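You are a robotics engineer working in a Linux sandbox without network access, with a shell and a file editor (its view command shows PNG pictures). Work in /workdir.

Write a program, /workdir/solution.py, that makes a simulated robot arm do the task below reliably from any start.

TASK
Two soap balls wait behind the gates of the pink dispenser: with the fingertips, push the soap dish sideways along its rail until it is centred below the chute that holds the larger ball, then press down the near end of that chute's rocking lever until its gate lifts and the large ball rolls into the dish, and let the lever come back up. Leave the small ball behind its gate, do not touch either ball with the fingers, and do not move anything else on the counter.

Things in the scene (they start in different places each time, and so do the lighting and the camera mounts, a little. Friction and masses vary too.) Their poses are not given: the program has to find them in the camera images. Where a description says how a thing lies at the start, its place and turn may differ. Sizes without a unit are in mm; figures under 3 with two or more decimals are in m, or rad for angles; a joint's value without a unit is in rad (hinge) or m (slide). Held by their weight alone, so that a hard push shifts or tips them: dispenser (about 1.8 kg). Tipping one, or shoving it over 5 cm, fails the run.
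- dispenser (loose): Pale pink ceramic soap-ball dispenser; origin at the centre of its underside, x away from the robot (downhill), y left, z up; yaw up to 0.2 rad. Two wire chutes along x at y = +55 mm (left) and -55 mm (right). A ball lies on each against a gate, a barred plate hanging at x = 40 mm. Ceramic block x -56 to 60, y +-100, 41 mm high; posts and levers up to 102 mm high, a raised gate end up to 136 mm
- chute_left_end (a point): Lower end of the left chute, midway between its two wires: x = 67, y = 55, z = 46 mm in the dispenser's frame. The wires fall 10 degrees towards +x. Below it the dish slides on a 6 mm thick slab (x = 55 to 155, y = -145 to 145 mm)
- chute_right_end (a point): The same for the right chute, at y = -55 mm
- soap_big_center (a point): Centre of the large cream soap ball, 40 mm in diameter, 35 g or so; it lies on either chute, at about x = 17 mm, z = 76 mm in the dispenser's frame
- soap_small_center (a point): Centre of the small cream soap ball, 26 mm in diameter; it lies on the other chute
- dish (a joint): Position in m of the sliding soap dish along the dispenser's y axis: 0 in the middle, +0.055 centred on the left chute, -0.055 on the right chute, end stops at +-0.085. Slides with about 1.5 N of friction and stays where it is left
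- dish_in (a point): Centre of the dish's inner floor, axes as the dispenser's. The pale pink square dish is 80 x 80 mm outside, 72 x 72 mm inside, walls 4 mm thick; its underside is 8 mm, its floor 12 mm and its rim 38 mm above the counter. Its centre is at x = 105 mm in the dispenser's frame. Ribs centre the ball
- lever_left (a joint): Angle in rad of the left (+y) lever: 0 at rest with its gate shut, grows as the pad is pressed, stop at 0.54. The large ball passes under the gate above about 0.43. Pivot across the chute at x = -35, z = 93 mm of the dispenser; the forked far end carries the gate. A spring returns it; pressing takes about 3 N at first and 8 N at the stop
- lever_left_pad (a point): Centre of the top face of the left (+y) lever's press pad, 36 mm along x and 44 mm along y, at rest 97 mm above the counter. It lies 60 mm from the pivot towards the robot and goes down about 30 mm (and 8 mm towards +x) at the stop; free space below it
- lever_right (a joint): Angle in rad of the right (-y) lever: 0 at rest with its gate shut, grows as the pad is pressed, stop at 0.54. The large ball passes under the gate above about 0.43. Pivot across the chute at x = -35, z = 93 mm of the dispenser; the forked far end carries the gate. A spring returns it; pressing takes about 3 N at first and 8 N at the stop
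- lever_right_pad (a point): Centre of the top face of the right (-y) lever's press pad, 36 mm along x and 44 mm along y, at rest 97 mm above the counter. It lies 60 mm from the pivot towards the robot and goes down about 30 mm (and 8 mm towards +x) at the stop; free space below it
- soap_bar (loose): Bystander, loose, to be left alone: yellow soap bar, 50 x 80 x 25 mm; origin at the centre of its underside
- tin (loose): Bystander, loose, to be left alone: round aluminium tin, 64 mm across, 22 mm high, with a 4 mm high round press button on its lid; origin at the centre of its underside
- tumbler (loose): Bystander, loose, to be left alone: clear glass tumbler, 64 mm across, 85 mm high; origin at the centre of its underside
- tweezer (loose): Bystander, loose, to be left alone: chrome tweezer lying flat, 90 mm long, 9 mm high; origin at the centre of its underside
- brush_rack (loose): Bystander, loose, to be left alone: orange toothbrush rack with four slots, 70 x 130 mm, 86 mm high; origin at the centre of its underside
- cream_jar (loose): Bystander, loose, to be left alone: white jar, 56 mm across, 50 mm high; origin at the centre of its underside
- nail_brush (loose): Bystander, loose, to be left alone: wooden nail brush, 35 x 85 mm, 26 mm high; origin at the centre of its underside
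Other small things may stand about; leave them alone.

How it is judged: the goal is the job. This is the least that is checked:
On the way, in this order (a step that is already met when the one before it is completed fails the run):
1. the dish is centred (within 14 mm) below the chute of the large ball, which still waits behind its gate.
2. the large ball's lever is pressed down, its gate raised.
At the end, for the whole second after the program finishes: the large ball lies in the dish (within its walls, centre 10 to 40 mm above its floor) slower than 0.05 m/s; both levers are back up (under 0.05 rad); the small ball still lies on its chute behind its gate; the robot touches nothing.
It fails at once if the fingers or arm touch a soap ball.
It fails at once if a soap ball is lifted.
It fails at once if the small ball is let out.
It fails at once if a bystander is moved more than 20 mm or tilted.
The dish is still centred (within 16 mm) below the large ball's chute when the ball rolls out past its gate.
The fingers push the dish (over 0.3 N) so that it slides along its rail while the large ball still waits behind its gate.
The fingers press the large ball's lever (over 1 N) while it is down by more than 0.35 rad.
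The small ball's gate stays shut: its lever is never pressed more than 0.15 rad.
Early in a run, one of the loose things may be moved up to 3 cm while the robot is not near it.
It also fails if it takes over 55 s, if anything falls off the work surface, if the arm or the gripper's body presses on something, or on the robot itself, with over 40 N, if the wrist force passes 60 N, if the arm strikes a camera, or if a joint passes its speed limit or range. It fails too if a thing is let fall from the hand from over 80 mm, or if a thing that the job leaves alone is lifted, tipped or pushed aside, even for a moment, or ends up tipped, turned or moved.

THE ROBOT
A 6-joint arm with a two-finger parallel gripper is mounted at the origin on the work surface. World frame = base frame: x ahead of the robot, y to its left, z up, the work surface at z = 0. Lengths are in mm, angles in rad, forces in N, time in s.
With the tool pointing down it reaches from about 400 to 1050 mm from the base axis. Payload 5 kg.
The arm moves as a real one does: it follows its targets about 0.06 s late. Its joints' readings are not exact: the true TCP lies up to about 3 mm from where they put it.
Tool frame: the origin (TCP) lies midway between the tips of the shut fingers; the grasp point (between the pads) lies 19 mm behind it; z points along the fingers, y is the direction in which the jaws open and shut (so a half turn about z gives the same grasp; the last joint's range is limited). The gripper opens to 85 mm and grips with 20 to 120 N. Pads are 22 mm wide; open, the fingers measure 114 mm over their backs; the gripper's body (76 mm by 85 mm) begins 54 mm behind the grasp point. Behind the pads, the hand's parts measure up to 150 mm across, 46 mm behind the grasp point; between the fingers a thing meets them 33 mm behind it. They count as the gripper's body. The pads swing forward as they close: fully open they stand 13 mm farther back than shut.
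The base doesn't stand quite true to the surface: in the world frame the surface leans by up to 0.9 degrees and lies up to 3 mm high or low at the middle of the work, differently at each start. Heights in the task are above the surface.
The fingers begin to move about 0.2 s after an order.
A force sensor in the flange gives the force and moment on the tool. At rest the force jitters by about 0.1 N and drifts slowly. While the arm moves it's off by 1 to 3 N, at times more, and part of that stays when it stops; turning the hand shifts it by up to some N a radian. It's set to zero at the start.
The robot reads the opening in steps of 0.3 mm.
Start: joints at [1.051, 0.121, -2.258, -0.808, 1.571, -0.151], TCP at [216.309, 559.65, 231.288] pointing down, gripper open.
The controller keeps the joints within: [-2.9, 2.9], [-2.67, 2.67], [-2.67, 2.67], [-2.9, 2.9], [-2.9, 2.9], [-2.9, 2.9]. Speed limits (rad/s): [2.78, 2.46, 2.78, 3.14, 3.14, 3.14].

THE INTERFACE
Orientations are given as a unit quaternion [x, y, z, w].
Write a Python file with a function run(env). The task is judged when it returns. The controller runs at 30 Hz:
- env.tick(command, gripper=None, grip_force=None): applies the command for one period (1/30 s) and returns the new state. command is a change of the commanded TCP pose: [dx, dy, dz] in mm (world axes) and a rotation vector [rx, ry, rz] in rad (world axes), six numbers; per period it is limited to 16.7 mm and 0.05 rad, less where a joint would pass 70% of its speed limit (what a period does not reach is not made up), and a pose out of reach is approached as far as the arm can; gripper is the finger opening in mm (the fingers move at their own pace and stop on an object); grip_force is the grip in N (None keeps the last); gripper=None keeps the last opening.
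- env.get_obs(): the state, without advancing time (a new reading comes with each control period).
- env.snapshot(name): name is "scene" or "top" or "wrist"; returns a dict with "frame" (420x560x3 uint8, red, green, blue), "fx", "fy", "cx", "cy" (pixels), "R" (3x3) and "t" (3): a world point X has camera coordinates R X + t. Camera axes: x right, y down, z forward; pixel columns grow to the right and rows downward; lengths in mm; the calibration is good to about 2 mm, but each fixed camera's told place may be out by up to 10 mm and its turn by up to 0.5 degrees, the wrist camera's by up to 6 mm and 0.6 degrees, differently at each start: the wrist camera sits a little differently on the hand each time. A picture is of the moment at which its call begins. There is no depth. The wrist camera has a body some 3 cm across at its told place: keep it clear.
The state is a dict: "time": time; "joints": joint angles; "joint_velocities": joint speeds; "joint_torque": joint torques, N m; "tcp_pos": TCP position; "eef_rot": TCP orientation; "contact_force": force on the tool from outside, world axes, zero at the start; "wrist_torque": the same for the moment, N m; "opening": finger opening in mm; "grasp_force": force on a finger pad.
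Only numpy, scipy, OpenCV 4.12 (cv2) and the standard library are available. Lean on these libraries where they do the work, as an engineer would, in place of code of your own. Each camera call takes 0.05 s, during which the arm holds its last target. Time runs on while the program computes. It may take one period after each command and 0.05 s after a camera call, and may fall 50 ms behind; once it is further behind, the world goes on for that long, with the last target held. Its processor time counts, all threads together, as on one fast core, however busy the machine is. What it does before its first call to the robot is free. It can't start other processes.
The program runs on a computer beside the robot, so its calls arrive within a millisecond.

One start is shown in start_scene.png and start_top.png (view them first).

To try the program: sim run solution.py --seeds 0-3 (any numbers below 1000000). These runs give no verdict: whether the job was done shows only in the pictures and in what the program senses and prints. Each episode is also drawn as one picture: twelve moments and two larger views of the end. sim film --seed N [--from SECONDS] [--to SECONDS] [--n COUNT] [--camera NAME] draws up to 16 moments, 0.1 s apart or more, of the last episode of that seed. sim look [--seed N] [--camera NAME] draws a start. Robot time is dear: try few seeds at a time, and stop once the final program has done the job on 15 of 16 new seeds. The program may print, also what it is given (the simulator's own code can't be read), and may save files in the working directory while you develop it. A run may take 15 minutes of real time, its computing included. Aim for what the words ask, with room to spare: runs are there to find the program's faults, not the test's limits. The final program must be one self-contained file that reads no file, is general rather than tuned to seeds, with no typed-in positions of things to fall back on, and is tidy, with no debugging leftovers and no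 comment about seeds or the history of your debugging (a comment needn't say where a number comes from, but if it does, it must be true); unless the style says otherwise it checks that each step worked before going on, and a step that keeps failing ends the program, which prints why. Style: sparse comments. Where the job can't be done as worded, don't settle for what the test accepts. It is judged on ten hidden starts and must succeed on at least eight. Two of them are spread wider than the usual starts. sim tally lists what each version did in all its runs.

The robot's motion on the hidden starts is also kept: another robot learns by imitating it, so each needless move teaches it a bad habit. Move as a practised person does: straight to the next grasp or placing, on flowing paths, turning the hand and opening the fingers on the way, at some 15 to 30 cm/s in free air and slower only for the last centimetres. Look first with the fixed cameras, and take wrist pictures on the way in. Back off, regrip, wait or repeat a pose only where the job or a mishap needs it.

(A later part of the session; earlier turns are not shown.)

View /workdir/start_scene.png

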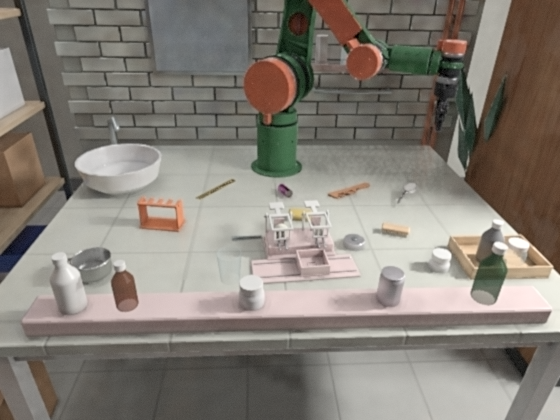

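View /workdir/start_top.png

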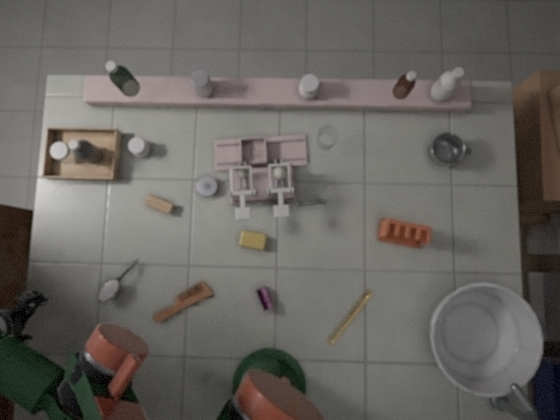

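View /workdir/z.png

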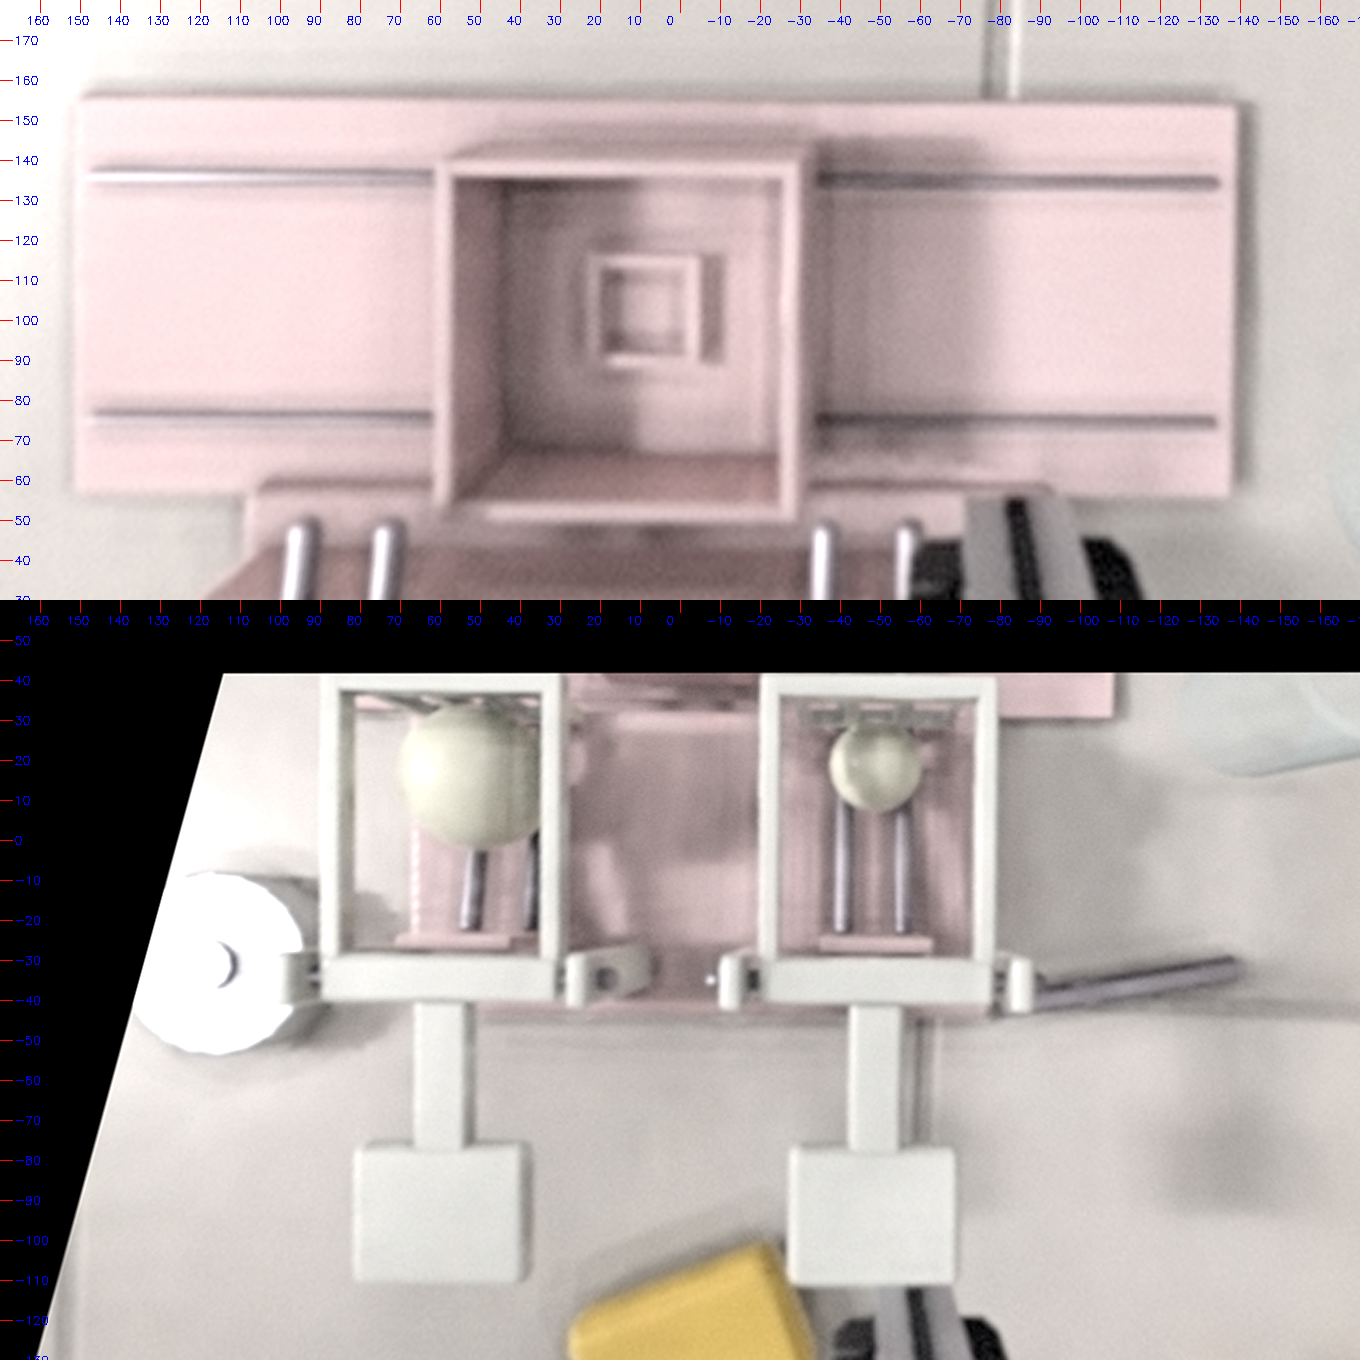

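```bash
cd /workdir; python3 -c "
import pickle,cv2,numpy as np
im=[]
for h in ('8a18bb','ec3d38'):
  L=pickle.load(open(f'data/e_{h}.pkl','rb'));im.append(np.hstack([cv2.resize(L[11][1]['frame'][80:290,190:470,::-1],None,fx=2.5,fy=2.5),cv2.resize(L[7][1]['frame'][120:330,160:440,::-1],None,fx=2.5,fy=2.5)]))
  for l in L[6:10]:print(l[2]['tcp_pos'].round(1),l[2]['contact_force'].round(1),l[2]['opening'],l[2]['joints'].round(2))
cv2.imwrite('z.png',np.vstack(im))"
```

View /workdir/z.png

```text
[712.3   3.5 181. ] [ 0.5 -2.2 -0.2] 0.0 [-0.12  0.44 -1.99 -0.86  1.57 -0.16]
[710.9   3.6  88.3] [ 0.8 -1.8 -1.4] 0.0 [-0.12  0.64 -2.   -1.06  1.57 -0.16]
[ 718.7 -147.   130.9] [ 0.4 -1.9 -0.2] 0.0 [-0.33  0.58 -1.94 -0.95  1.57 -0.36]
[ 517.5 -134.4  150.9] [ 0.4 -2.3 -0.1] 0.0 [-0.42  0.22 -2.48 -1.13  1.57 -0.46]
[642.4 -81.  181.1] [ 2.9 -5.3  0. ] 0.0 [-0.27  0.33 -2.17 -0.93  1.57 -0.23]
[640.8 -80.4  88.3] [ 3.3 -4.7 -0.1] 0.0 [-0.27  0.56 -2.18 -1.17  1.57 -0.23]
[ 636.7 -231.5  131.1] [ 3.  -5.   0.2] 0.0 [-0.48  0.5  -2.1  -1.02  1.57 -0.44]
[ 437.  -203.   150.8] [ 3.4 -5.1  0.3] 0.0 [-0.62  0.12 -2.61 -1.17  1.57 -0.58]
```

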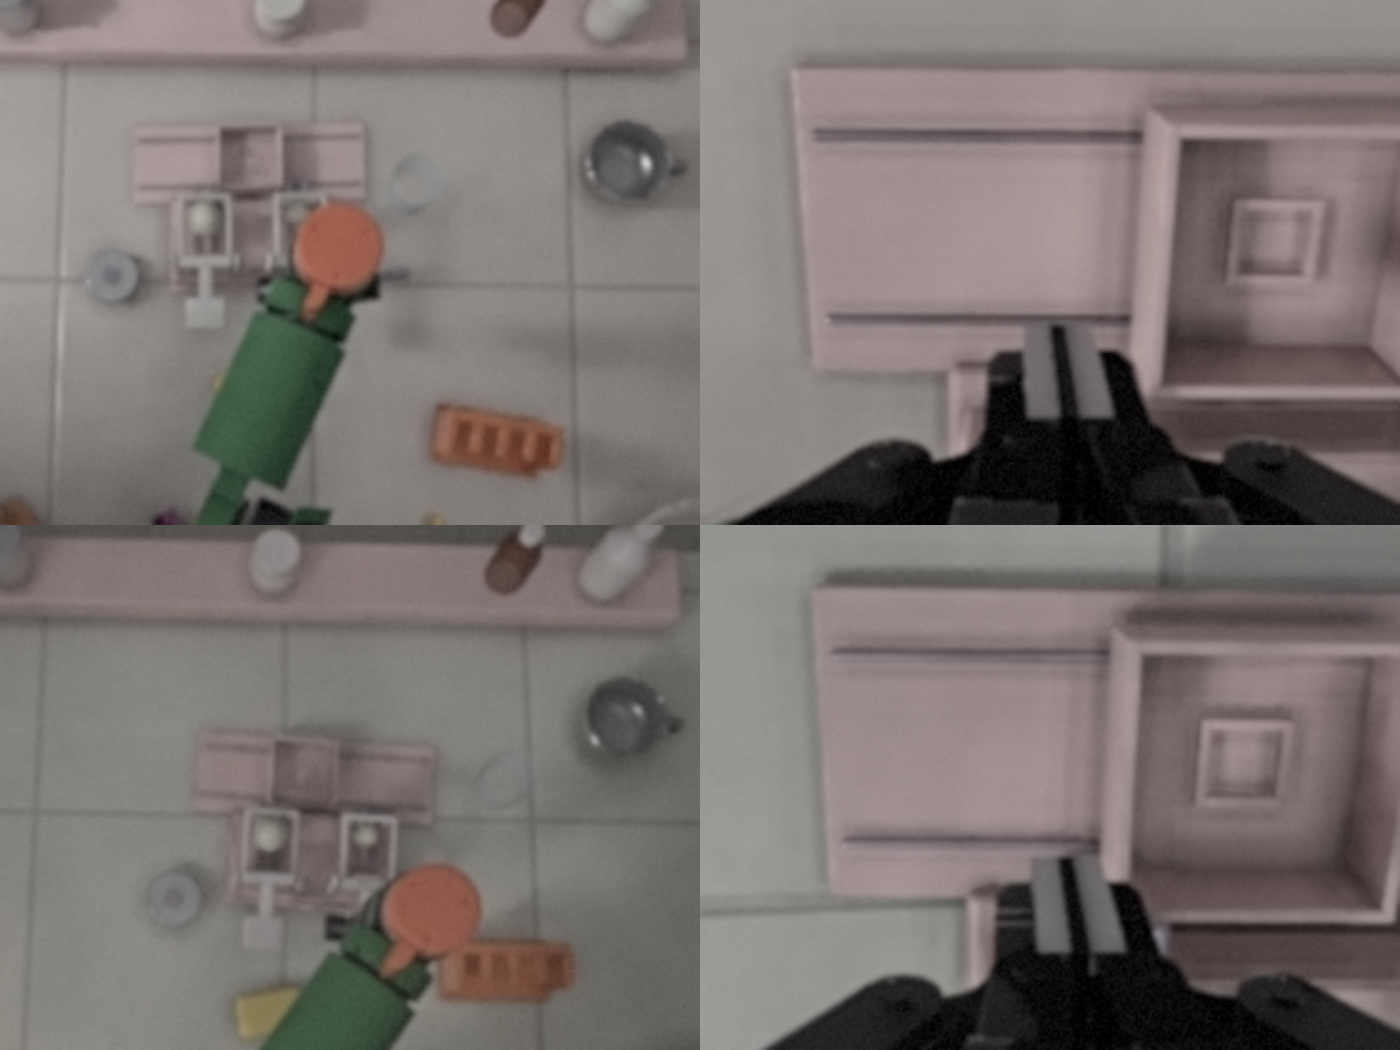

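```bash
cd /workdir; cat > kin.py <<'E'
import pickle,numpy as np
from scipy.optimize import least_squares
O=[l[2] for h in ('8a18bb','ec3d38') for l in pickle.load(open(f'data/e_{h}.pkl','rb'))]
Q=np.array([o['joints'] for o in O]);P=np.array([o['tcp_pos'] for o in O])
print((Q[:,1]-Q[:,2]+Q[:,3]).round(3),(Q[:,1]+Q[:,2]+Q[:,3]).round(3),(Q[:,1]-Q[:,2]-Q[:,3]).round(3))
rho=P[:,0]*np.cos(Q[:,0])+P[:,1]*np.sin(Q[:,0]);lat=-P[:,0]*np.sin(Q[:,0])+P[:,1]*np.cos(Q[:,0]);print(lat.round(1))
def f(p,Q):
    a=Q[:,1];b=a-Q[:,2]
    return p[0]*np.sin(a)+p[1]*np.sin(b)+p[2],p[0]*np.cos(a)+p[1]*np.cos(b)+p[3]
r=least_squares(lambda p:np.r_[f(p,Q)[0]-rho,f(p,Q)[1]-P[:,2]],[500,500,0,0]);print(r.x,abs(r.fun).max())
l1,l2,a,b=r.x;d=np.sqrt(l1**2+l2**2+2*l1*l2*np.cos(2.67))
for z in(60,100,130,160,230):print(z,np.hypot(np.sqrt(d*d-(z-b)**2)+a,lat.mean()))
E
python3 kin.py
```

```text
[1.572 1.572 1.572 1.569 1.569 1.567 1.569 1.573 1.569 1.569 1.572 1.573
 1.572 1.572 1.572 1.565 1.568 1.569 1.569 1.574 1.569 1.569 1.573 1.574] [-2.945 -2.946 -2.946 -3.305 -3.145 -2.875 -2.402 -2.42  -2.302 -3.381
 -3.374 -3.373 -2.946 -2.946 -2.946 -3.545 -3.451 -3.214 -2.764 -2.785
 -2.624 -3.65  -3.642 -3.641] [3.188 3.188 3.188 3.384 3.425 3.406 3.288 3.701 3.461 3.821 3.824 3.825
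 3.188 3.188 3.188 3.375 3.46  3.492 3.424 3.907 3.616 3.9   3.903 3.904]
[90.3 90.3 90.3 90.3 90.3 90.3 90.3 90.3 90.3 90.3 90.3 90.3 90.3 90.3
 90.3 90.3 90.3 90.3 90.3 90.3 90.3 90.4 90.4 90.4]
[415.42768661 414.97299811 256.69441923 119.20017583] 1.3010202680023042
60 450.58195552139205
100 458.71751485166953
130 459.35640596334736
160 455.3978945204304
230 425.6292589895679
```

```bash
cd /workdir; cat > solution.py <<'E'
"""Slide the soap dish below the large ball's chute, then press that chute's lever.

Lengths are in mm. A dispenser pose is (x, y, z, yaw); "local" points are in its frame.
"""
import cv2
import numpy as np
from scipy.interpolate import BSpline
from scipy.optimize import least_squares
from scipy.spatial.transform import Rotation

cv2.setNumThreads(1)

DT = 1 / 30
CRUISE, ACCEL = 280.0, 650.0

CHUTE_Y = 55.0
BALL_X, BALL_Z = 17.0, 76.0
DISH_X, DISH_HALF, RIM_Z = 105.0, 40.0, 38.0
PIVOT_X, PIVOT_Z, PAD_Z = -35.0, 93.0, 97.0

TIP_HALF_X, TIP_HALF_Y = 11.0, 14.0
PUSH_Z, PUSH_GAP, DISH_TOLERANCE = 22.0, 14.0, 6.0
PRESS_ARM, PRESS_ANGLE = 54.0, 0.495
TOUCH_FORCE, MAX_FORCE = 1.8, 15.0

# Part of the wrist picture that the shut gripper hides.
GRIPPER_OUTLINE = np.array([(20, 420), (20, 405), (222, 283), (262, 283), (262, 250), (278, 238),
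                            (328, 238), (346, 250), (346, 283), (392, 283), (560, 372), (560, 420)])


class Failure(Exception):
    pass


def to_world(pose, local):
    c, s = np.cos(pose[3]), np.sin(pose[3])
    return np.asarray(local, float) @ np.array([[c, s, 0], [-s, c, 0], [0, 0, 1]]) + pose[:3]


def to_local(pose, world):
    return to_world(np.array([0, 0, 0, -pose[3]]), world - pose[:3])


def grid(xs, ys, z):
    x, y = np.meshgrid(xs, ys, indexing="ij")
    return np.stack([x, y, np.full(x.shape, float(z))], -1)


class View:
    """A calibrated picture, with colour channels that shadows barely change."""

    def __init__(self, shot, shift=(0, 0, 0), hidden=None):
        self.R, self.t = shot["R"], shot["t"] + shift
        self.focal = np.array([shot["fx"], shot["fy"]])
        self.centre = np.array([shot["cx"], shot["cy"]])
        self.eye = -self.R.T @ self.t
        r, g, b = cv2.split(cv2.GaussianBlur(shot["frame"].astype(np.float32), (0, 0), 0.8))
        grey = (r + g + b) / 3 + 10
        if hidden is not None:
            cv2.fillPoly(grey, [hidden], float("nan"))
        self.light, self.pink, self.cream = np.log(grey), (r - g) / grey, (2 * g - r - b) / grey

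    def project(self, points):
        q = points @ self.R.T + self.t
        return q[..., :2] / np.maximum(q[..., 2:], 1) * self.focal + self.centre

    def sample(self, channel, points):
        """Channel values at a 2-D array of world points, NaN where unseen."""
        return cv2.remap(channel, self.project(points).astype(np.float32), None, cv2.INTER_LINEAR,
                         borderValue=float("nan"))

    def pixel_size(self, point):
        return np.linalg.norm(point - self.eye) / self.focal[0]


def edge_samples(segments, spacing):
    points, inward = [], []
    for a, b, normal in segments:
        n = max(3, int(np.linalg.norm(np.subtract(b, a)) / spacing))
        points.append(np.linspace(a, b, n))
        inward.append(np.tile(normal, (n, 1)))
    return np.vstack(points), np.vstack(inward).astype(float)


def fit_edges(view, channel, place, segments, spacing, prior, sigma, reaches, min_step):
    """Fit place(params, points) so that the channel steps up across the segments.

    Returns the parameters and the share of the visible edge points that agree.
    """
    points, inward = edge_samples(segments, spacing)
    params = np.array(prior, float)
    for reach in reaches:
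        pixel = view.pixel_size(place(params, points).mean(0))
        offsets = np.arange(-reach - 2 * pixel, reach + 2 * pixel, pixel / 2)
        profile = view.sample(channel, place(params, points[:, None] + offsets[:, None] * inward[:, None]))
        step = profile[:, 6:] - profile[:, :-6]
        seen = np.isfinite(step).all(1)
        step = np.nan_to_num(step)
        good = seen & (step.max(1) > min_step)
        if good.sum() < 10:
            return params, 0.0
        weight = np.maximum(step[good] - 0.7 * step[good].max(1, keepdims=True), 0)
        found = weight @ offsets[3:-3] / weight.sum(1)
        p, n = points[good], inward[good]
        target = view.project(place(params, p + found[:, None] * n))
        normal = view.project(place(params, p + (found[:, None] + 1) * n)) - target
        normal /= np.linalg.norm(normal, axis=1, keepdims=True)

        def residuals(x):
            miss = ((view.project(place(x, p)) - target) * normal).sum(1)
            return np.r_[np.sign(miss) * np.sqrt(np.log1p(miss ** 2)), (x - prior) / sigma]

        result = least_squares(residuals, params, x_scale=sigma, method="lm", ftol=1e-4)
        params = result.x
    return params, (np.abs(result.fun[:len(p)]) < 1.2).sum() / seen.sum()


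def wrist_shift(shot, state):
    """Error of the wrist camera's told place, in its own axes, from the open finger pads."""
    view, hand = View(shot), Rotation.from_quat(state["eef_rot"]).as_matrix()
    w, half, back = TIP_HALF_X, state["opening"] / 2, -13.0
    segments = []
    for s in (1, -1):
        segments += [((w - 2, s * half, back), (2 - w, s * half, back), (0, s, 0)),
                     ((w, s * (half + 1.5), back), (w, s * (half + 5), back), (-1, 0, 0)),
                     ((-w, s * half, back - 3), (-w, s * half, back - 20), (0, s, 0))]

    def place(shift, points):
        return points @ hand.T + state["tcp_pos"] + shift @ view.R

    shift, agree = fit_edges(view, -view.light, place, segments, 0.7, np.zeros(3), np.full(3, 4.0),
                             (7, 4, 2, 1), 0.12)
    return shift if agree > 0.6 else np.zeros(3)


def match_footprint(view, xs, ys, yaws):
    """Best (x, y, yaw) of the pink footprint among slab centres on the grid xs by ys."""
    cell = xs[1] - xs[0]
    half = int(200 / cell)
    pad = np.arange(-half, half + 1) * cell
    pink = view.sample(view.pink, grid(xs[0] + pad[0] + cell * np.arange(len(xs) + 2 * half),
                                       ys[0] + pad[0] + cell * np.arange(len(ys) + 2 * half), 8))
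    if np.isnan(pink).mean() > 0.95:
        return None
    pink = np.nan_to_num(np.clip((pink - np.nanpercentile(pink, 30)) / 0.04 - 1, -1, 1)).astype(np.float32)
    best, best_score = None, 0
    for yaw in yaws:
        x, y, _ = np.moveaxis(to_world(np.array([DISH_X, 0, 0, -yaw]), grid(pad, pad, 0)), -1, 0)
        slab, block = (abs(x - DISH_X) < 50) & (abs(y) < 145), (abs(x - 2) < 58) & (abs(y) < 100)
        around = (x > 10) & (x < 190) & (abs(y) < 180) & ~((x < 60) & (abs(y) < 125))
        template = np.select([slab, block, around], [1, 0.3, -1]).astype(np.float32)
        _, score, _, (j, i) = cv2.minMaxLoc(cv2.matchTemplate(pink, template, cv2.TM_CCORR))
        if score > best_score:
            best, best_score = (xs[i] - DISH_X * np.cos(yaw), ys[j] - DISH_X * np.sin(yaw), yaw), score
    return best


def fit_slab(view, pose, sigma, reaches):
    """Refine a pose on the slab's outline; None if the picture does not bear it out."""
    eye = to_local(pose, view.eye)
    segments = []
    for a, b, inward in [((155, -140), (155, 140), (-1, 0)), ((60, 145), (150, 145), (0, -1)),
                         ((60, -145), (150, -145), (0, 1)), ((55, 115), (55, 140), (1, 0)),
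                         ((55, -115), (55, -140), (1, 0))]:
        z = 0 if np.dot(eye[:2] - a, inward) < 0 else 6
        segments.append(((*a, z), (*b, z), (*inward, 0)))
    pose, agree = fit_edges(view, view.pink, to_world, segments, 4, pose, np.array(sigma), reaches, 0.02)
    return pose if agree > 0.6 else None


def find_dispenser(view, near=None):
    if near is None:
        hit = match_footprint(view, np.arange(400, 950, 5.0), np.arange(-450, 450, 5.0),
                              np.linspace(-0.48, 0.48, 17))
        z, z_sigma = 0.0, 0.1
    else:
        x, y, _ = to_world(near, (DISH_X, 0, 0))
        span = np.arange(-60, 61, 5.0)
        hit = match_footprint(view, x + span, y + span, near[3] + np.linspace(-0.16, 0.16, 5))
        z, z_sigma = near[2], 1.0
    if hit is None:
        return None
    return fit_slab(view, np.array([hit[0], hit[1], z, hit[2]]), (20, 20, z_sigma, 0.2), (14, 6, 3))


def find_dish(view, pose):
    """Place of the dish on its rail, from the two bright rims across the rail."""
    res = 0.5
    ys = np.arange(-135, 135, res)
    strip = view.sample(view.light, to_world(pose, grid(np.arange(75, 138, 2.0), ys, RIM_Z)))
    k = int(max(4.0, 1.8 * view.pixel_size(to_world(pose, (DISH_X, 0, RIM_Z)))) / res)
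    sides = []
    for shift in (k, -k):
        rise = np.clip(strip - np.roll(strip, shift, 1), -0.15, 0.15)
        sides.append(np.nansum(rise, 0) / np.maximum(np.isfinite(rise).sum(0), 8))
    rim = sides[0] + sides[1] + np.minimum(*sides)
    places = np.arange(-88, 88, res)
    first, second = (np.interp(places + s * (DISH_HALF - 2), ys, rim) for s in (1, -1))
    score = cv2.GaussianBlur(first + second + np.minimum(first, second), (0, 0), 1 / res).ravel()
    return places[score.argmax()] if score.max() > 0.06 else None


def creaminess(view, pose, centre, radius):
    a = np.arange(-radius, radius + 1, 2.0)
    disc = grid(a, a, 0)
    values = view.sample(view.cream, to_world(pose, disc + centre))
    return np.nanmean(values[np.linalg.norm(disc, axis=-1) <= radius])


def ball_sizes(view, pose):
    """How much cream fills a large ball's outline on the left and on the right chute."""
    return [creaminess(view, pose, (BALL_X, s * CHUTE_Y, BALL_Z), 18) for s in (1, -1)]


def hand_rotation(yaw, lean=0.0):
    """Fingers down, jaws along the rail, camera outwards; lean swings the wrist outwards."""
    return Rotation.from_euler("ZYX", [yaw, lean, np.pi])


def elbow_angle(tcp, rotation):
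    link, forearm, side, tool, shoulder_z = 415.0, 257.0, 90.0, 280.0, 399.0
    along = rotation.apply([0, 0, 1])
    wrist = tcp - tool * along
    radius = np.hypot(*wrist[:2])
    heading = np.arctan2(wrist[1], wrist[0]) - np.arcsin(side / radius)
    pitch = np.arctan2(-along[:2] @ [np.cos(heading), np.sin(heading)], -along[2])
    span = np.hypot(np.sqrt(radius ** 2 - side ** 2) - forearm * np.cos(pitch),
                    wrist[2] + forearm * np.sin(pitch) - shoulder_z)
    return 2 * np.arccos(min(span / (2 * link), 1))


def press_point(y, angle, lean, lift=0.0):
    """Local TCP that puts the fingertips' outer edge on the pad of a lever at this angle."""
    up = PAD_Z - PIVOT_Z
    return np.array([PIVOT_X - PRESS_ARM * np.cos(angle) - up * np.sin(angle) - TIP_HALF_X * np.cos(lean), y,
                     PIVOT_Z - PRESS_ARM * np.sin(angle) + up * np.cos(angle) + TIP_HALF_X * np.sin(lean) + lift])


class Arm:
    def __init__(self, env):
        self.env = env
        self.state = env.get_obs()
        self.target = np.array(self.state["tcp_pos"], float)
        self.rotation = Rotation.from_quat(self.state["eef_rot"])

    def step(self, target, rotation):
        command = np.r_[target - self.target, (rotation * self.rotation.inv()).as_rotvec()]
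        self.state = self.env.tick(command, gripper=0, grip_force=60)
        self.target, self.rotation = target, rotation

    def hold(self, seconds):
        for _ in range(round(seconds / DT)):
            self.step(self.target, self.rotation)

    def glide(self, route, speeds, goal=None, turn_by=0.7, pace=lambda: 1.0):
        """Follow the spline from here through route()'s control points, yielding each period.

        route() and goal() are read anew each period, so a better estimate bends the path.
        """
        start, start_rotation = self.target, self.rotation
        n = len(speeds) + 1
        degree = min(2, n - 1)
        knots = np.r_[[0] * degree, np.linspace(0, 1, n - degree + 1), [1] * degree]
        basis = BSpline(knots, np.eye(n), degree)
        u = np.linspace(0, 1, 300)
        chords = np.diff(basis(u) @ np.vstack([start, route()]), axis=0)
        ds = np.linalg.norm(chords, axis=1) + 1e-9
        bend = np.linalg.norm(np.diff(chords / ds[:, None], axis=0), axis=1) / ds[1:] + 1e-9
        v2 = (basis(u) @ np.r_[speeds[0], speeds]) ** 2
        v2[1:-1] = np.minimum(v2[1:-1], ACCEL / bend)
        v2[[0, -1]] = 0
        s = np.r_[0, np.cumsum(ds)]
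        ramp = 2 * ACCEL * s
        v2 = np.minimum(np.minimum.accumulate(v2 - ramp) + ramp,
                        np.minimum.accumulate((v2 + ramp)[::-1])[::-1] - ramp)
        v = np.sqrt(np.maximum(v2, 0))
        times = np.r_[0, np.cumsum(2 * ds / (v[1:] + v[:-1]))]
        turn_time = max(np.interp(turn_by * s[-1], s, times), DT)
        t, force = 0.0, np.array(self.state["contact_force"])
        while t < times[-1]:
            t += DT * pace()
            rotation = start_rotation
            if goal is not None:
                f = min(t / turn_time, 1)
                turn = (goal() * start_rotation.inv()).as_rotvec()
                rotation = Rotation.from_rotvec(turn * f * f * (3 - 2 * f)) * start_rotation
            self.step(basis(np.interp(t, times, u)) @ np.vstack([start, route()]), rotation)
            yield np.linalg.norm(self.state["contact_force"] - force)

    def move(self, points, speeds):
        for _ in self.glide(lambda: points, speeds):
            pass


class Job:
    def __init__(self, env):
        self.env = env
        self.arm = Arm(env)
        self.shift = wrist_shift(env.snapshot("wrist"), self.arm.state)
        self.pose = self.top_pose = self.dish = self.chute_y = None

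    def wrist_view(self):
        return View(self.env.snapshot("wrist"), self.shift, GRIPPER_OUTLINE)

    def here(self):
        return to_local(self.pose, self.arm.target)

    def survey(self):
        for _ in range(4):
            view = View(self.env.snapshot("top"))
            pose = find_dispenser(view)
            if pose is None:
                continue
            dish, (left, right) = find_dish(view, pose), ball_sizes(view, pose)
            if dish is not None and abs(left - right) > 0.01:
                self.pose, self.top_pose, self.dish = pose, pose, dish
                self.chute_y = CHUTE_Y * np.sign(left - right)
                return
        raise Failure("the top camera does not show the dispenser, its dish and the larger ball")

    def look_at_dish(self, search):
        view = self.wrist_view()
        if search:
            pose = find_dispenser(view, self.pose)
        else:
            pose = fit_slab(view, self.pose, (5, 5, 0.3, 0.02), (8, 3))
        dish = None if pose is None else find_dish(view, pose)
        if dish is not None:
            self.pose, self.dish = pose, dish
        return dish is not None

    def push_dish(self):
        """Fly in, come down beside the dish and push it; False if that was broken off."""
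        arm = self.arm
        way = np.sign(self.chute_y - self.dish)
        reach = DISH_HALF + TIP_HALF_Y
        belief = np.tile(np.r_[self.pose, self.dish], (2, 1))
        start = arm.target
        distant = np.linalg.norm(self.here()[:2] - (DISH_X, self.dish)) > 200

        def route():
            pose, dish = belief[1, :4], belief[1, 4]
            y = dish - way * (reach + PUSH_GAP)
            points = to_world(pose, [(DISH_X, y, 185 if distant else 130), (DISH_X, y, 80), (DISH_X, y, 36),
                                     (DISH_X, y, PUSH_Z), (DISH_X, y + way * PUSH_GAP, PUSH_Z),
                                     (DISH_X, self.chute_y - way * reach, PUSH_Z)])
            if not distant:
                return np.vstack([np.r_[start[:2], points[0, 2]], points])
            # Bow round the base, where the elbow would run out of travel.
            middle = (start + points[0]) / 2
            middle[:2] *= max(1, 560 / np.hypot(*middle[:2]))
            return np.vstack([middle, points])

        def pace():
            lag = np.linalg.norm(belief[1, :2] - self.pose[:2]) + abs(belief[1, 4] - self.dish)
            return 1.0 if self.here()[2] > 110 else 1 / (1 + (lag / 12) ** 2)

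        heights, seen = [175, 105, 80] if distant else [105, 80], False
        for force in arm.glide(route, (CRUISE, CRUISE, 200, 100, 60, 55, 85),
                               lambda: hand_rotation(belief[1, 3]), 0.65, pace):
            z = self.here()[2]
            if heights and z < heights[0] and arm.state["joint_velocities"] is not None and self.descending(start):
                last_chance = heights.pop(0) < 90
                if not (last_chance and seen):
                    seen = self.look_at_dish(search=True)
                if last_chance and not seen:
                    return False
            if force > MAX_FORCE:
                return False
            belief[0] += 0.3 * (np.r_[self.pose, self.dish] - belief[0])
            belief[1] += 0.3 * (belief[0] - belief[1])
        return True
E
python3 - <<'E'
from solution import *
import pickle,time
np.set_printoptions(precision=3,suppress=True)
for i in range(12):
    d=pickle.load(open(f'data/s{i}.pkl','rb'))
    t=time.process_time();sh=wrist_shift(d['wrist'],d['obs']);t1=time.process_time()
    v=View(d['top']);p=find_dispenser(v);t2=time.process_time()
    vs=View(d['scene']);ps=find_dispenser(vs,p)
    print(i,sh,p,ps if ps is None else ps-p,find_dish(v,p),None if ps is None else find_dish(vs,ps),np.array(ball_sizes(v,p)),round(t1-t,3),round(t2-t1,3))
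for h in ('8a18bb','ec3d38'):
    L=pickle.load(open(f'data/e_{h}.pkl','rb'))
    sh=wrist_shift(L[2][1],L[2][2]);p0=find_dispenser(View(L[0][1]));print(sh,p0,find_dispenser(View(L[11][1])))
    for l in L[4:9]:
        t=time.process_time();v=View(l[1],sh,GRIPPER_OUTLINE);p=find_dispenser(v,p0);print(p,p is not None and find_dish(v,p),time.process_time()-t)
E
```

```text
0 [ 1.737  4.295 -7.841] [536.292  46.611   0.01   -0.207] [-21.742   1.621   1.23    0.03 ] -24.5 -26.0 [-0.025  0.014] 0.023 0.039
1 [-4.589  3.683 -4.125] [486.742 182.096   0.007   0.177] [ 24.901 -14.623   0.009   0.008] 3.0 3.5 [ 0.018 -0.033] 0.021 0.038
2 [0. 0. 0.] [593.587 -78.109   0.009  -0.179] [-10.656   3.794  -0.151   0.03 ] -13.5 -15.5 [ 0.015 -0.041] 0.025 0.033
3 [-0.577  1.76  -6.808] [611.55  -78.074   0.007   0.033] [ 3.272  6.018 -0.115  0.004] 4.5 3.0 [ 0.026 -0.021] 0.022 0.033
4 [0. 0. 0.] [527.872 -74.631   0.006  -0.177] [-13.502  -2.879   1.121   0.01 ] 2.5 1.0 [-0.046  0.012] 0.016 0.033
5 [0. 0. 0.] [520.084 131.315   0.008  -0.095] [-2.776 -6.324  1.02   0.017] -9.5 -10.5 [ 0.009 -0.047] 0.014 0.034
6 [ 0.853  2.553 -8.306] [ 537.067 -152.428    0.006   -0.045] [-0.684 -4.084  0.281  0.008] None 18.5 [ 0.02  -0.022] 0.019 0.033
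7 [-2.515  1.965 -6.319] [589.883 136.411   0.008  -0.111] [-15.656   6.039   0.372   0.007] -11.0 -9.0 [-0.037  0.004] 0.016 0.032
8 [0. 0. 0.] [605.158  47.766   0.009   0.116] [18.676  0.3   -0.093 -0.008] -15.5 -13.5 [-0.03  0.02] 0.021 0.04
9 [ 1.689  1.742 -4.939] [ 523.759 -146.826    0.005    0.103] [-10.13   -1.956  -0.036   0.003] 16.5 16.0 [-0.033  0.026] 0.019 0.033
10 [0. 0. 0.] [553.219 -69.124   0.006  -0.146] [8.462 5.464 0.2   0.012] None -8.5 [-0.041  0.013] 0.021 0.033
11 [ 1.222  4.741 -2.294] [515.472  95.895   0.007  -0.186] [ 10.452 -10.603   0.34   -0.004] 5.5 3.5 [-0.023  0.026] 0.016 0.031
[-0.608  1.75  -6.752] [611.55  -78.074   0.007   0.033] [611.781 -78.513   0.006   0.035]
[605.405 -65.699  -0.85    0.023] None 0.025251910999999794
[608.352 -67.759  -0.85    0.027] 6.0 0.025465239999999945
[610.567 -69.294  -5.86    0.032] 2.5 0.024021104000000015
[611.175 -72.346  -0.955   0.033] 7.0 0.030045330000000092
[610.684 -71.042  -5.082   0.033] 1.5 0.02900895999999964
[ 0.863  2.551 -8.314] [ 537.067 -152.428    0.006   -0.045] [ 537.153 -152.16     0.006   -0.046]
[ 534.056 -148.314   -0.767   -0.043] None 0.026259320999999947
[ 534.864 -148.672   -0.793   -0.054] 21.5 0.02518861699999997
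[ 536.753 -150.109   -5.877   -0.049] 17.5 0.026581064000000154
[ 536.987 -152.504   -1.49    -0.05 ] 21.5 0.02592057400000014
[ 536.324 -150.983   -5.227   -0.05 ] 17.5 0.02666619300000006
```

```bash
cd /workdir; python3 - <<'E'
from solution import *
import pickle
ims=[]
for i in (2,3,4,5,8,10):
    d=pickle.load(open(f'data/s{i}.pkl','rb'));st=d['obs']
    sh=wrist_shift(d['wrist'],st);v=View(d['wrist'],sh);H=Rotation.from_quat(st['eef_rot']).as_matrix()
    im=cv2.resize((255*(d['wrist']['frame'][...,::-1]/255)**.7).astype('u1'),None,fx=5,fy=5,interpolation=cv2.INTER_CUBIC)
    for s in(1,-1):
        h=s*42.7
        P=np.array([(11,h+s*7,-13),(11,h,-13),(-11,h,-13),(-11,h,-45)])@H.T+st['tcp_pos']
        cv2.polylines(im,[((v.project(P)+.5)*5-.5).round().astype('i4')],False,(0,0,255))
    ims.append(np.hstack([im[1220:1800,800:1140],im[1220:1800,1880:2220]]))
cv2.imwrite('z.png',np.vstack([np.hstack(ims[:3]),np.hstack(ims[3:])]))
E
```

View /workdir/z.png

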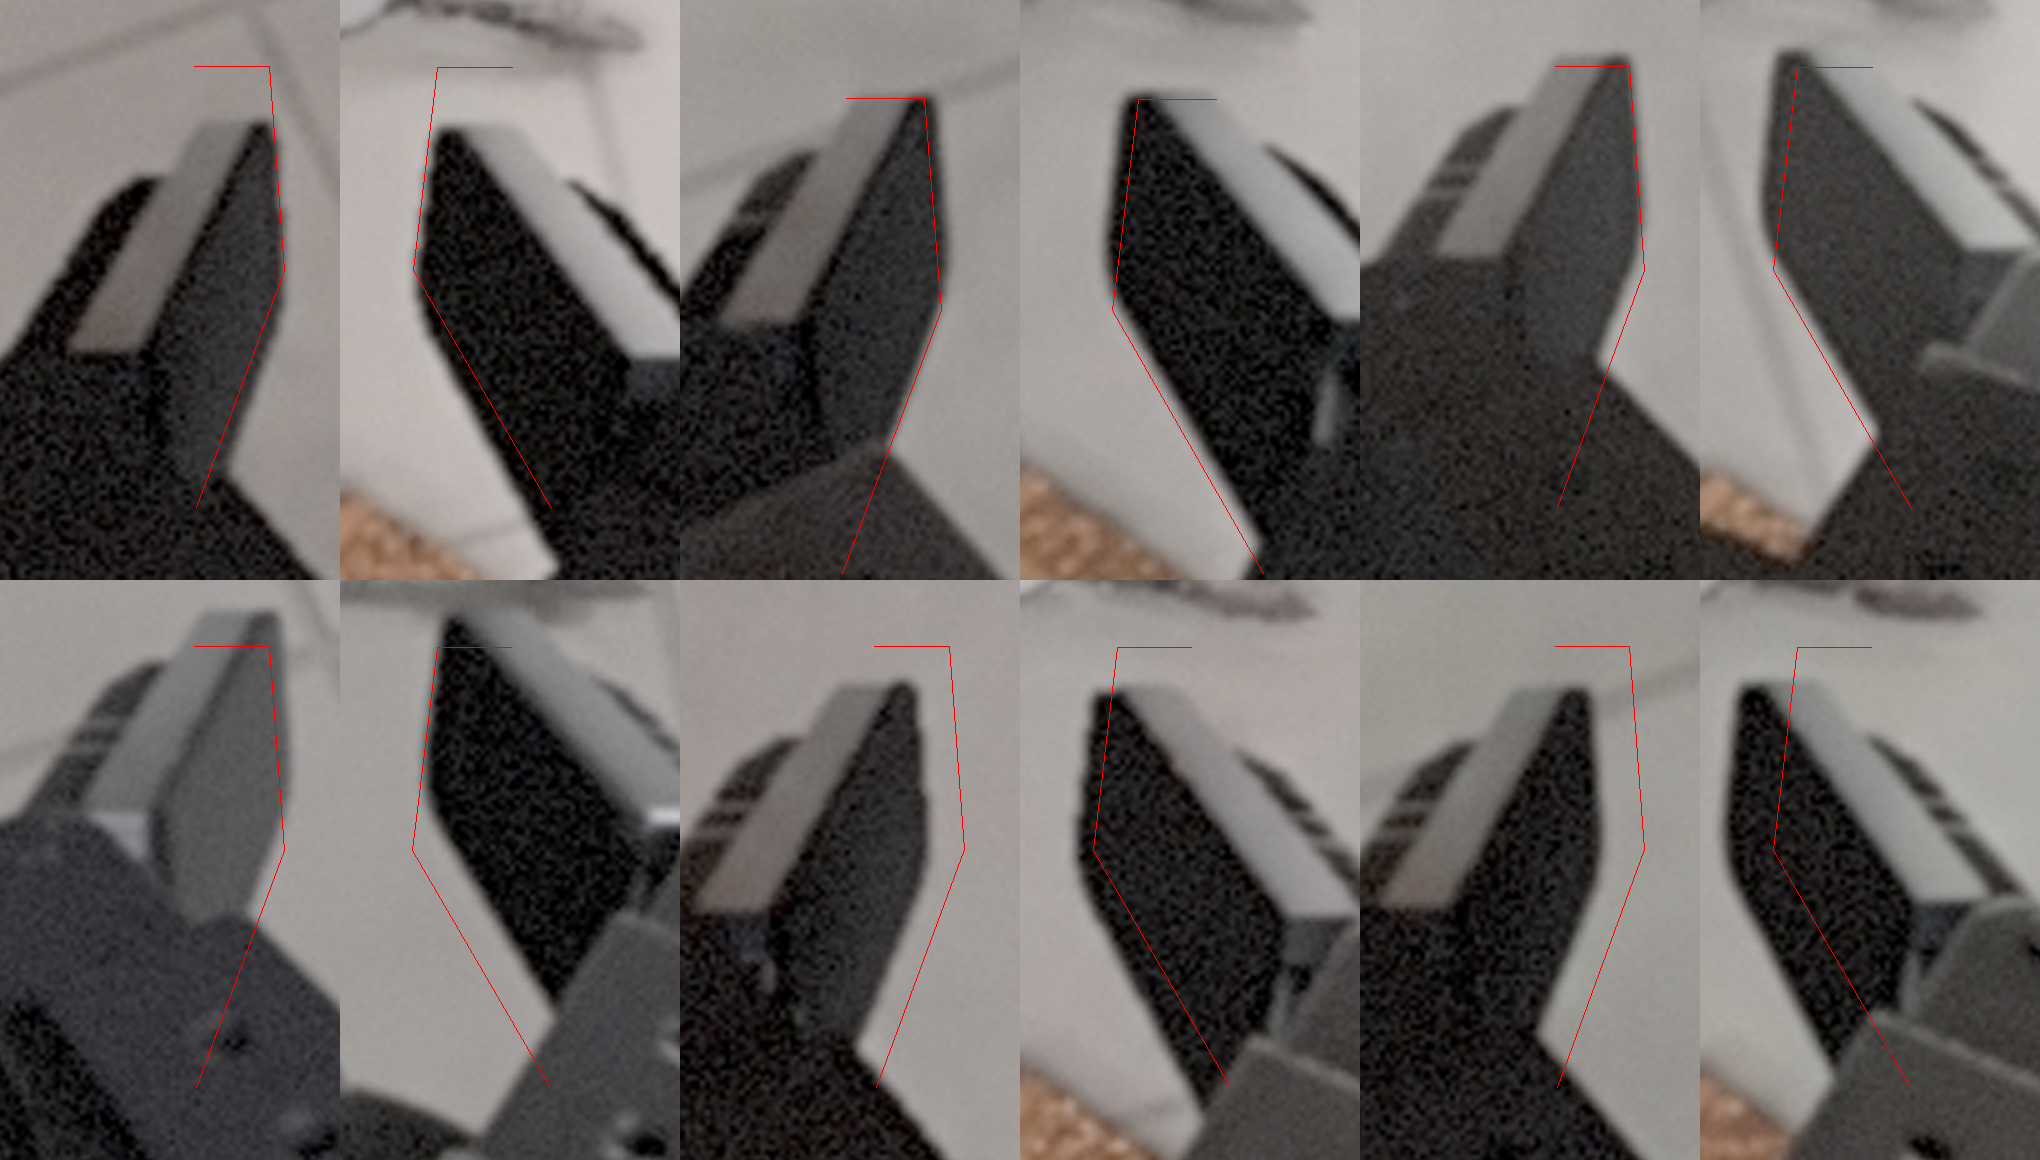

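```bash
cd /workdir; python3 - <<'E'
import re
s=open('solution.py').read()
s=s.replace('''    shift, agree = fit_edges(view, -view.light, place, segments, 0.7, np.zeros(3), np.full(3, 4.0),
                             (7, 4, 2, 1), 0.12)''','''    dark = -np.exp(view.light - np.median(view.light[::8, ::8]))
    shift, agree = fit_edges(view, dark, place, segments, 0.7, np.zeros(3), np.full(3, 4.0), (8, 4, 2, 1), 0.08)
    print(shift,agree)''')
s=s.replace('''((w, s * (half + 1.5), back), (w, s * (half + 5), back), (-1, 0, 0))''','''((w, s * (half + 0.7), back), (w, s * (half + 3.6), back), (-1, 0, 0))''')
s=s.replace('''((-w, s * half, back - 3), (-w, s * half, back - 20), (0, s, 0))''','''((-w, s * half, back - 3), (-w, s * half, back - 17), (0, s, 0))''')
open('solution.py','w').write(s)
from solution import *
import pickle
np.set_printoptions(precision=2,suppress=True)
S=[]
for i in range(12):
    d=pickle.load(open(f'data/s{i}.pkl','rb'));S.append(wrist_shift(d['wrist'],d['obs']))
print(np.mean(S,0),np.std(S,0))
for h in ('8a18bb','ec3d38'):
    L=pickle.load(open(f'data/e_{h}.pkl','rb'))
    sh=wrist_shift(L[2][1],L[2][2]);p=find_dispenser(View(L[0][1]))
    for l in L[5:9]:
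        v=View(l[1],sh,GRIPPER_OUTLINE);p=find_dispenser(v,p);print(p,p is not None and find_dish(v,p))
E
```

```text
[ 1.76  4.74 -5.13] 0.7346938775510204
[-4.82  4.03 -1.31] 0.7959183673469388
[0.08 5.72 0.55] 0.7551020408163265
[-0.59  2.   -3.72] 0.7959183673469388
[ 0.01 -0.91  0.1 ] 0.6530612244897959
[ 0.81 -2.99  0.19] 0.7448979591836735
[ 0.92  2.9  -5.5 ] 0.7959183673469388
[-2.41  2.05 -3.02] 0.7959183673469388
[-2.74  3.52 -1.99] 0.5918367346938775
[ 1.61  1.94 -2.53] 0.7959183673469388
[-4.61  4.13  2.04] 0.7959183673469388
[0.97 5.46 1.31] 1.0
[-0.52  2.42 -1.42] [2.15 2.55 2.41]
[-0.62  1.99 -3.67] 0.7959183673469388
[609.95 -67.93  -0.19   0.03] 5.0
[611.65 -69.39  -3.53   0.03] 2.5
[611.67 -70.56  -4.38   0.03] 2.5
[611.74 -70.89  -2.71   0.03] 1.5
[ 0.93  2.89 -5.51] 0.7959183673469388
[ 536.4  -148.94   -0.19   -0.05] 20.5
[ 537.86 -150.2    -3.84   -0.05] 17.5
[ 537.76 -151.45   -3.15   -0.05] 19.0
[ 537.42 -150.87   -3.07   -0.05] 17.5
```

```bash
cd /workdir; python3 - <<'E'
from solution import *
import pickle
ims=[]
for i in (0,2,3,4,8,11):
    d=pickle.load(open(f'data/s{i}.pkl','rb'));st=d['obs']
    sh=wrist_shift(d['wrist'],st);v=View(d['wrist'],sh);H=Rotation.from_quat(st['eef_rot']).as_matrix()
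    im=cv2.resize((255*(d['wrist']['frame'][...,::-1]/255)**.9*1.3).clip(0,255).astype('u1'),None,fx=5,fy=5,interpolation=cv2.INTER_CUBIC)
    for s in(1,-1):
        h=s*42.7
        P=np.array([(11,h+s*7,-13),(11,h,-13),(-11,h,-13),(-11,h,-45)])@H.T+st['tcp_pos']
        cv2.polylines(im,[((v.project(P)+.5)*5-.5).round().astype('i4')],False,(0,0,255))
    ims.append(np.hstack([im[1220:1800,800:1140],im[1220:1800,1880:2220]]))
cv2.imwrite('z.png',np.vstack([np.hstack(ims[:3]),np.hstack(ims[3:])]))
E
```

View /workdir/z.png

```text
[ 1.7628671   4.73810053 -5.12860194] 0.7346938775510204
[0.08155361 5.72294788 0.5542738 ] 0.7551020408163265
[-0.58741257  2.00200655 -3.72146842] 0.7959183673469388
[ 0.01387224 -0.91286726  0.09531155] 0.6530612244897959
[-2.74423815  3.51689089 -1.98709357] 0.5918367346938775
[0.96832818 5.45643866 1.30868173] 1.0
```

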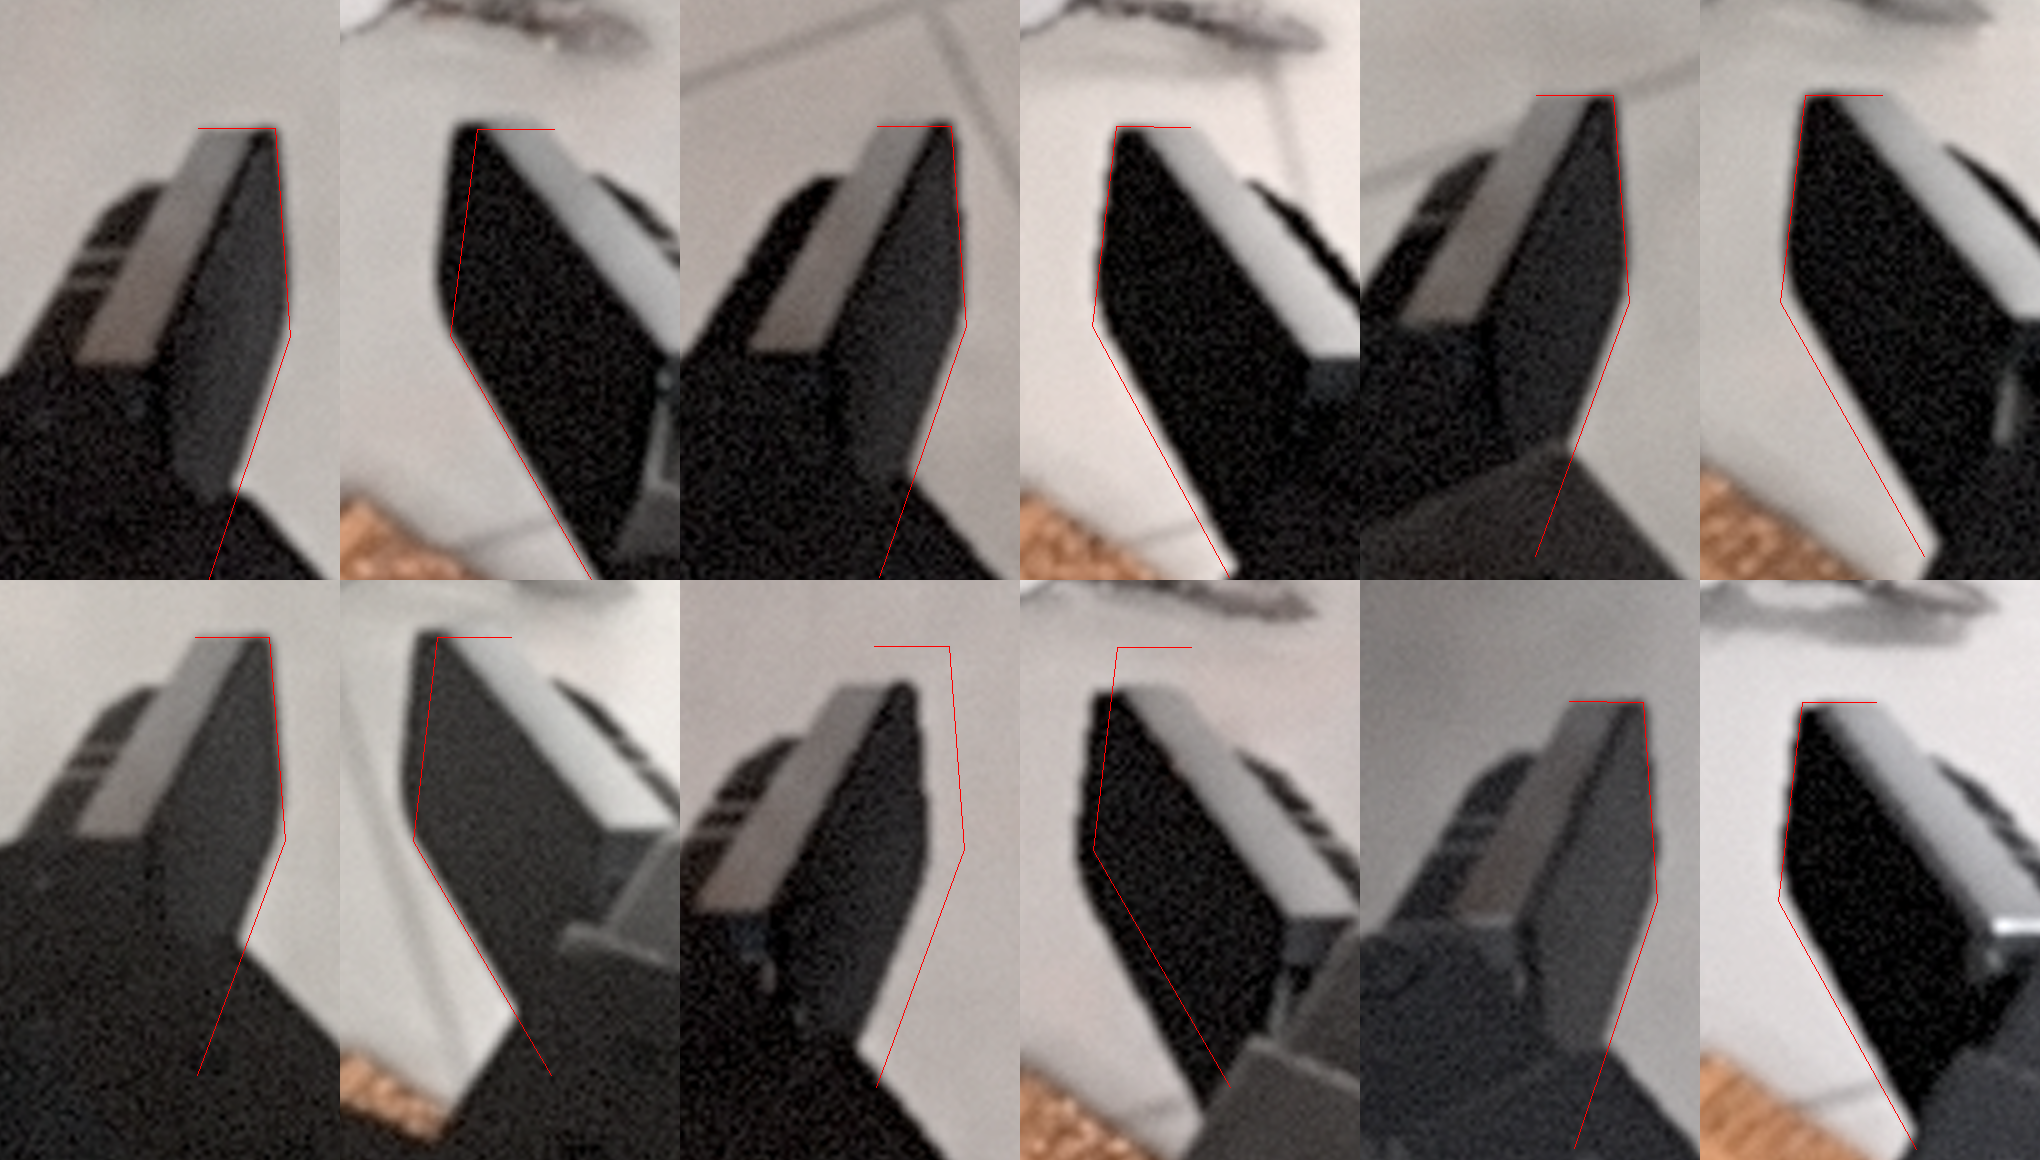

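```bash
cd /workdir; python3 - <<'E'
from solution import *
import pickle
np.set_printoptions(precision=2,suppress=True)
D=[pickle.load(open(f'data/s{i}.pkl','rb')) for i in range(12)]
def ws(shot,state,w,dh,back,useback=True):
    view, hand = View(shot), Rotation.from_quat(state["eef_rot"]).as_matrix()
    half=state["opening"]/2+dh;segments=[]
    for s in (1,-1):
        segments += [((w - 2, s * half, back), (2 - w, s * half, back), (0, s, 0)),
                     ((w, s * (half + .7), back), (w, s * (half + 3.6), back), (-1, 0, 0))]+useback*[
                     ((-w, s * half, back - 3), (-w, s * half, back - 17), (0, s, 0))]
    place=lambda shift,points: points @ hand.T + state["tcp_pos"] + shift @ view.R
    dark = -np.exp(view.light - np.median(view.light[::8, ::8]))
    sh,a=fit_edges(view, dark, place, segments, 0.7, np.zeros(3), np.full(3, 4.0), (8, 4, 2, 1), 0.08)
    return np.r_[sh,a]
for w in(11,10.5,10,9.5,9):
  for dh in (0,-.5):
    S=np.array([ws(d['wrist'],d['obs'],w,dh,-13) for d in D]);print(w,dh,S.mean(0),S.std(0),S[:,3].min())
print(np.array([ws(d['wrist'],d['obs'],9.7,0,-13) for d in D]))
E
```

```text
11 0 [-0.75  2.72 -1.58  0.77] [2.23 2.46 2.38 0.09] 0.5918367346938775
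11 -0.5 [-0.93  1.45 -2.44  0.7 ] [2.24 3.79 3.01 0.13] 0.40816326530612246
10.5 0 [-0.72  2.24 -1.66  0.9 ] [2.16 2.47 2.34 0.09] 0.7708333333333334
10.5 -0.5 [-0.89  1.96 -3.15  0.89] [2.12 2.46 2.18 0.09] 0.75
10 0 [-0.74  1.91 -0.88  1.  ] [2.15 2.49 2.45 0.  ] 0.9891304347826086
10 -0.5 [-0.83  1.55 -2.83  0.98] [2.13 2.45 2.44 0.05] 0.8152173913043478
9.5 0 [-0.75  1.62  0.03  1.  ] [2.16 2.5  2.47 0.  ] 0.9888888888888889
9.5 -0.5 [-0.85  1.28 -1.85  1.  ] [2.13 2.47 2.45 0.  ] 0.9888888888888889
9 0 [-0.73  1.29  0.7   1.  ] [2.17 2.52 2.44 0.01] 0.9659090909090909
9 -0.5 [-0.84  0.96 -1.08  1.  ] [2.14 2.49 2.43 0.  ] 0.9886363636363636
[[ 1.29  4.17 -1.42  1.  ]
 [-4.68  3.04 -0.46  1.  ]
 [ 0.14  4.72  1.34  1.  ]
 [-0.43  0.91 -3.14  1.  ]
 [-0.55 -1.77  3.58  1.  ]
 [ 0.79 -4.08  0.9   0.99]
 [ 1.12  1.87 -4.76  1.  ]
 [-2.29  1.02 -2.2   1.  ]
 [-2.81  2.44 -1.5   1.  ]
 [ 1.74  0.93 -1.52  1.  ]
 [-4.41  3.1   2.83  1.  ]
 [ 1.07  4.57  2.67  1.  ]]
```

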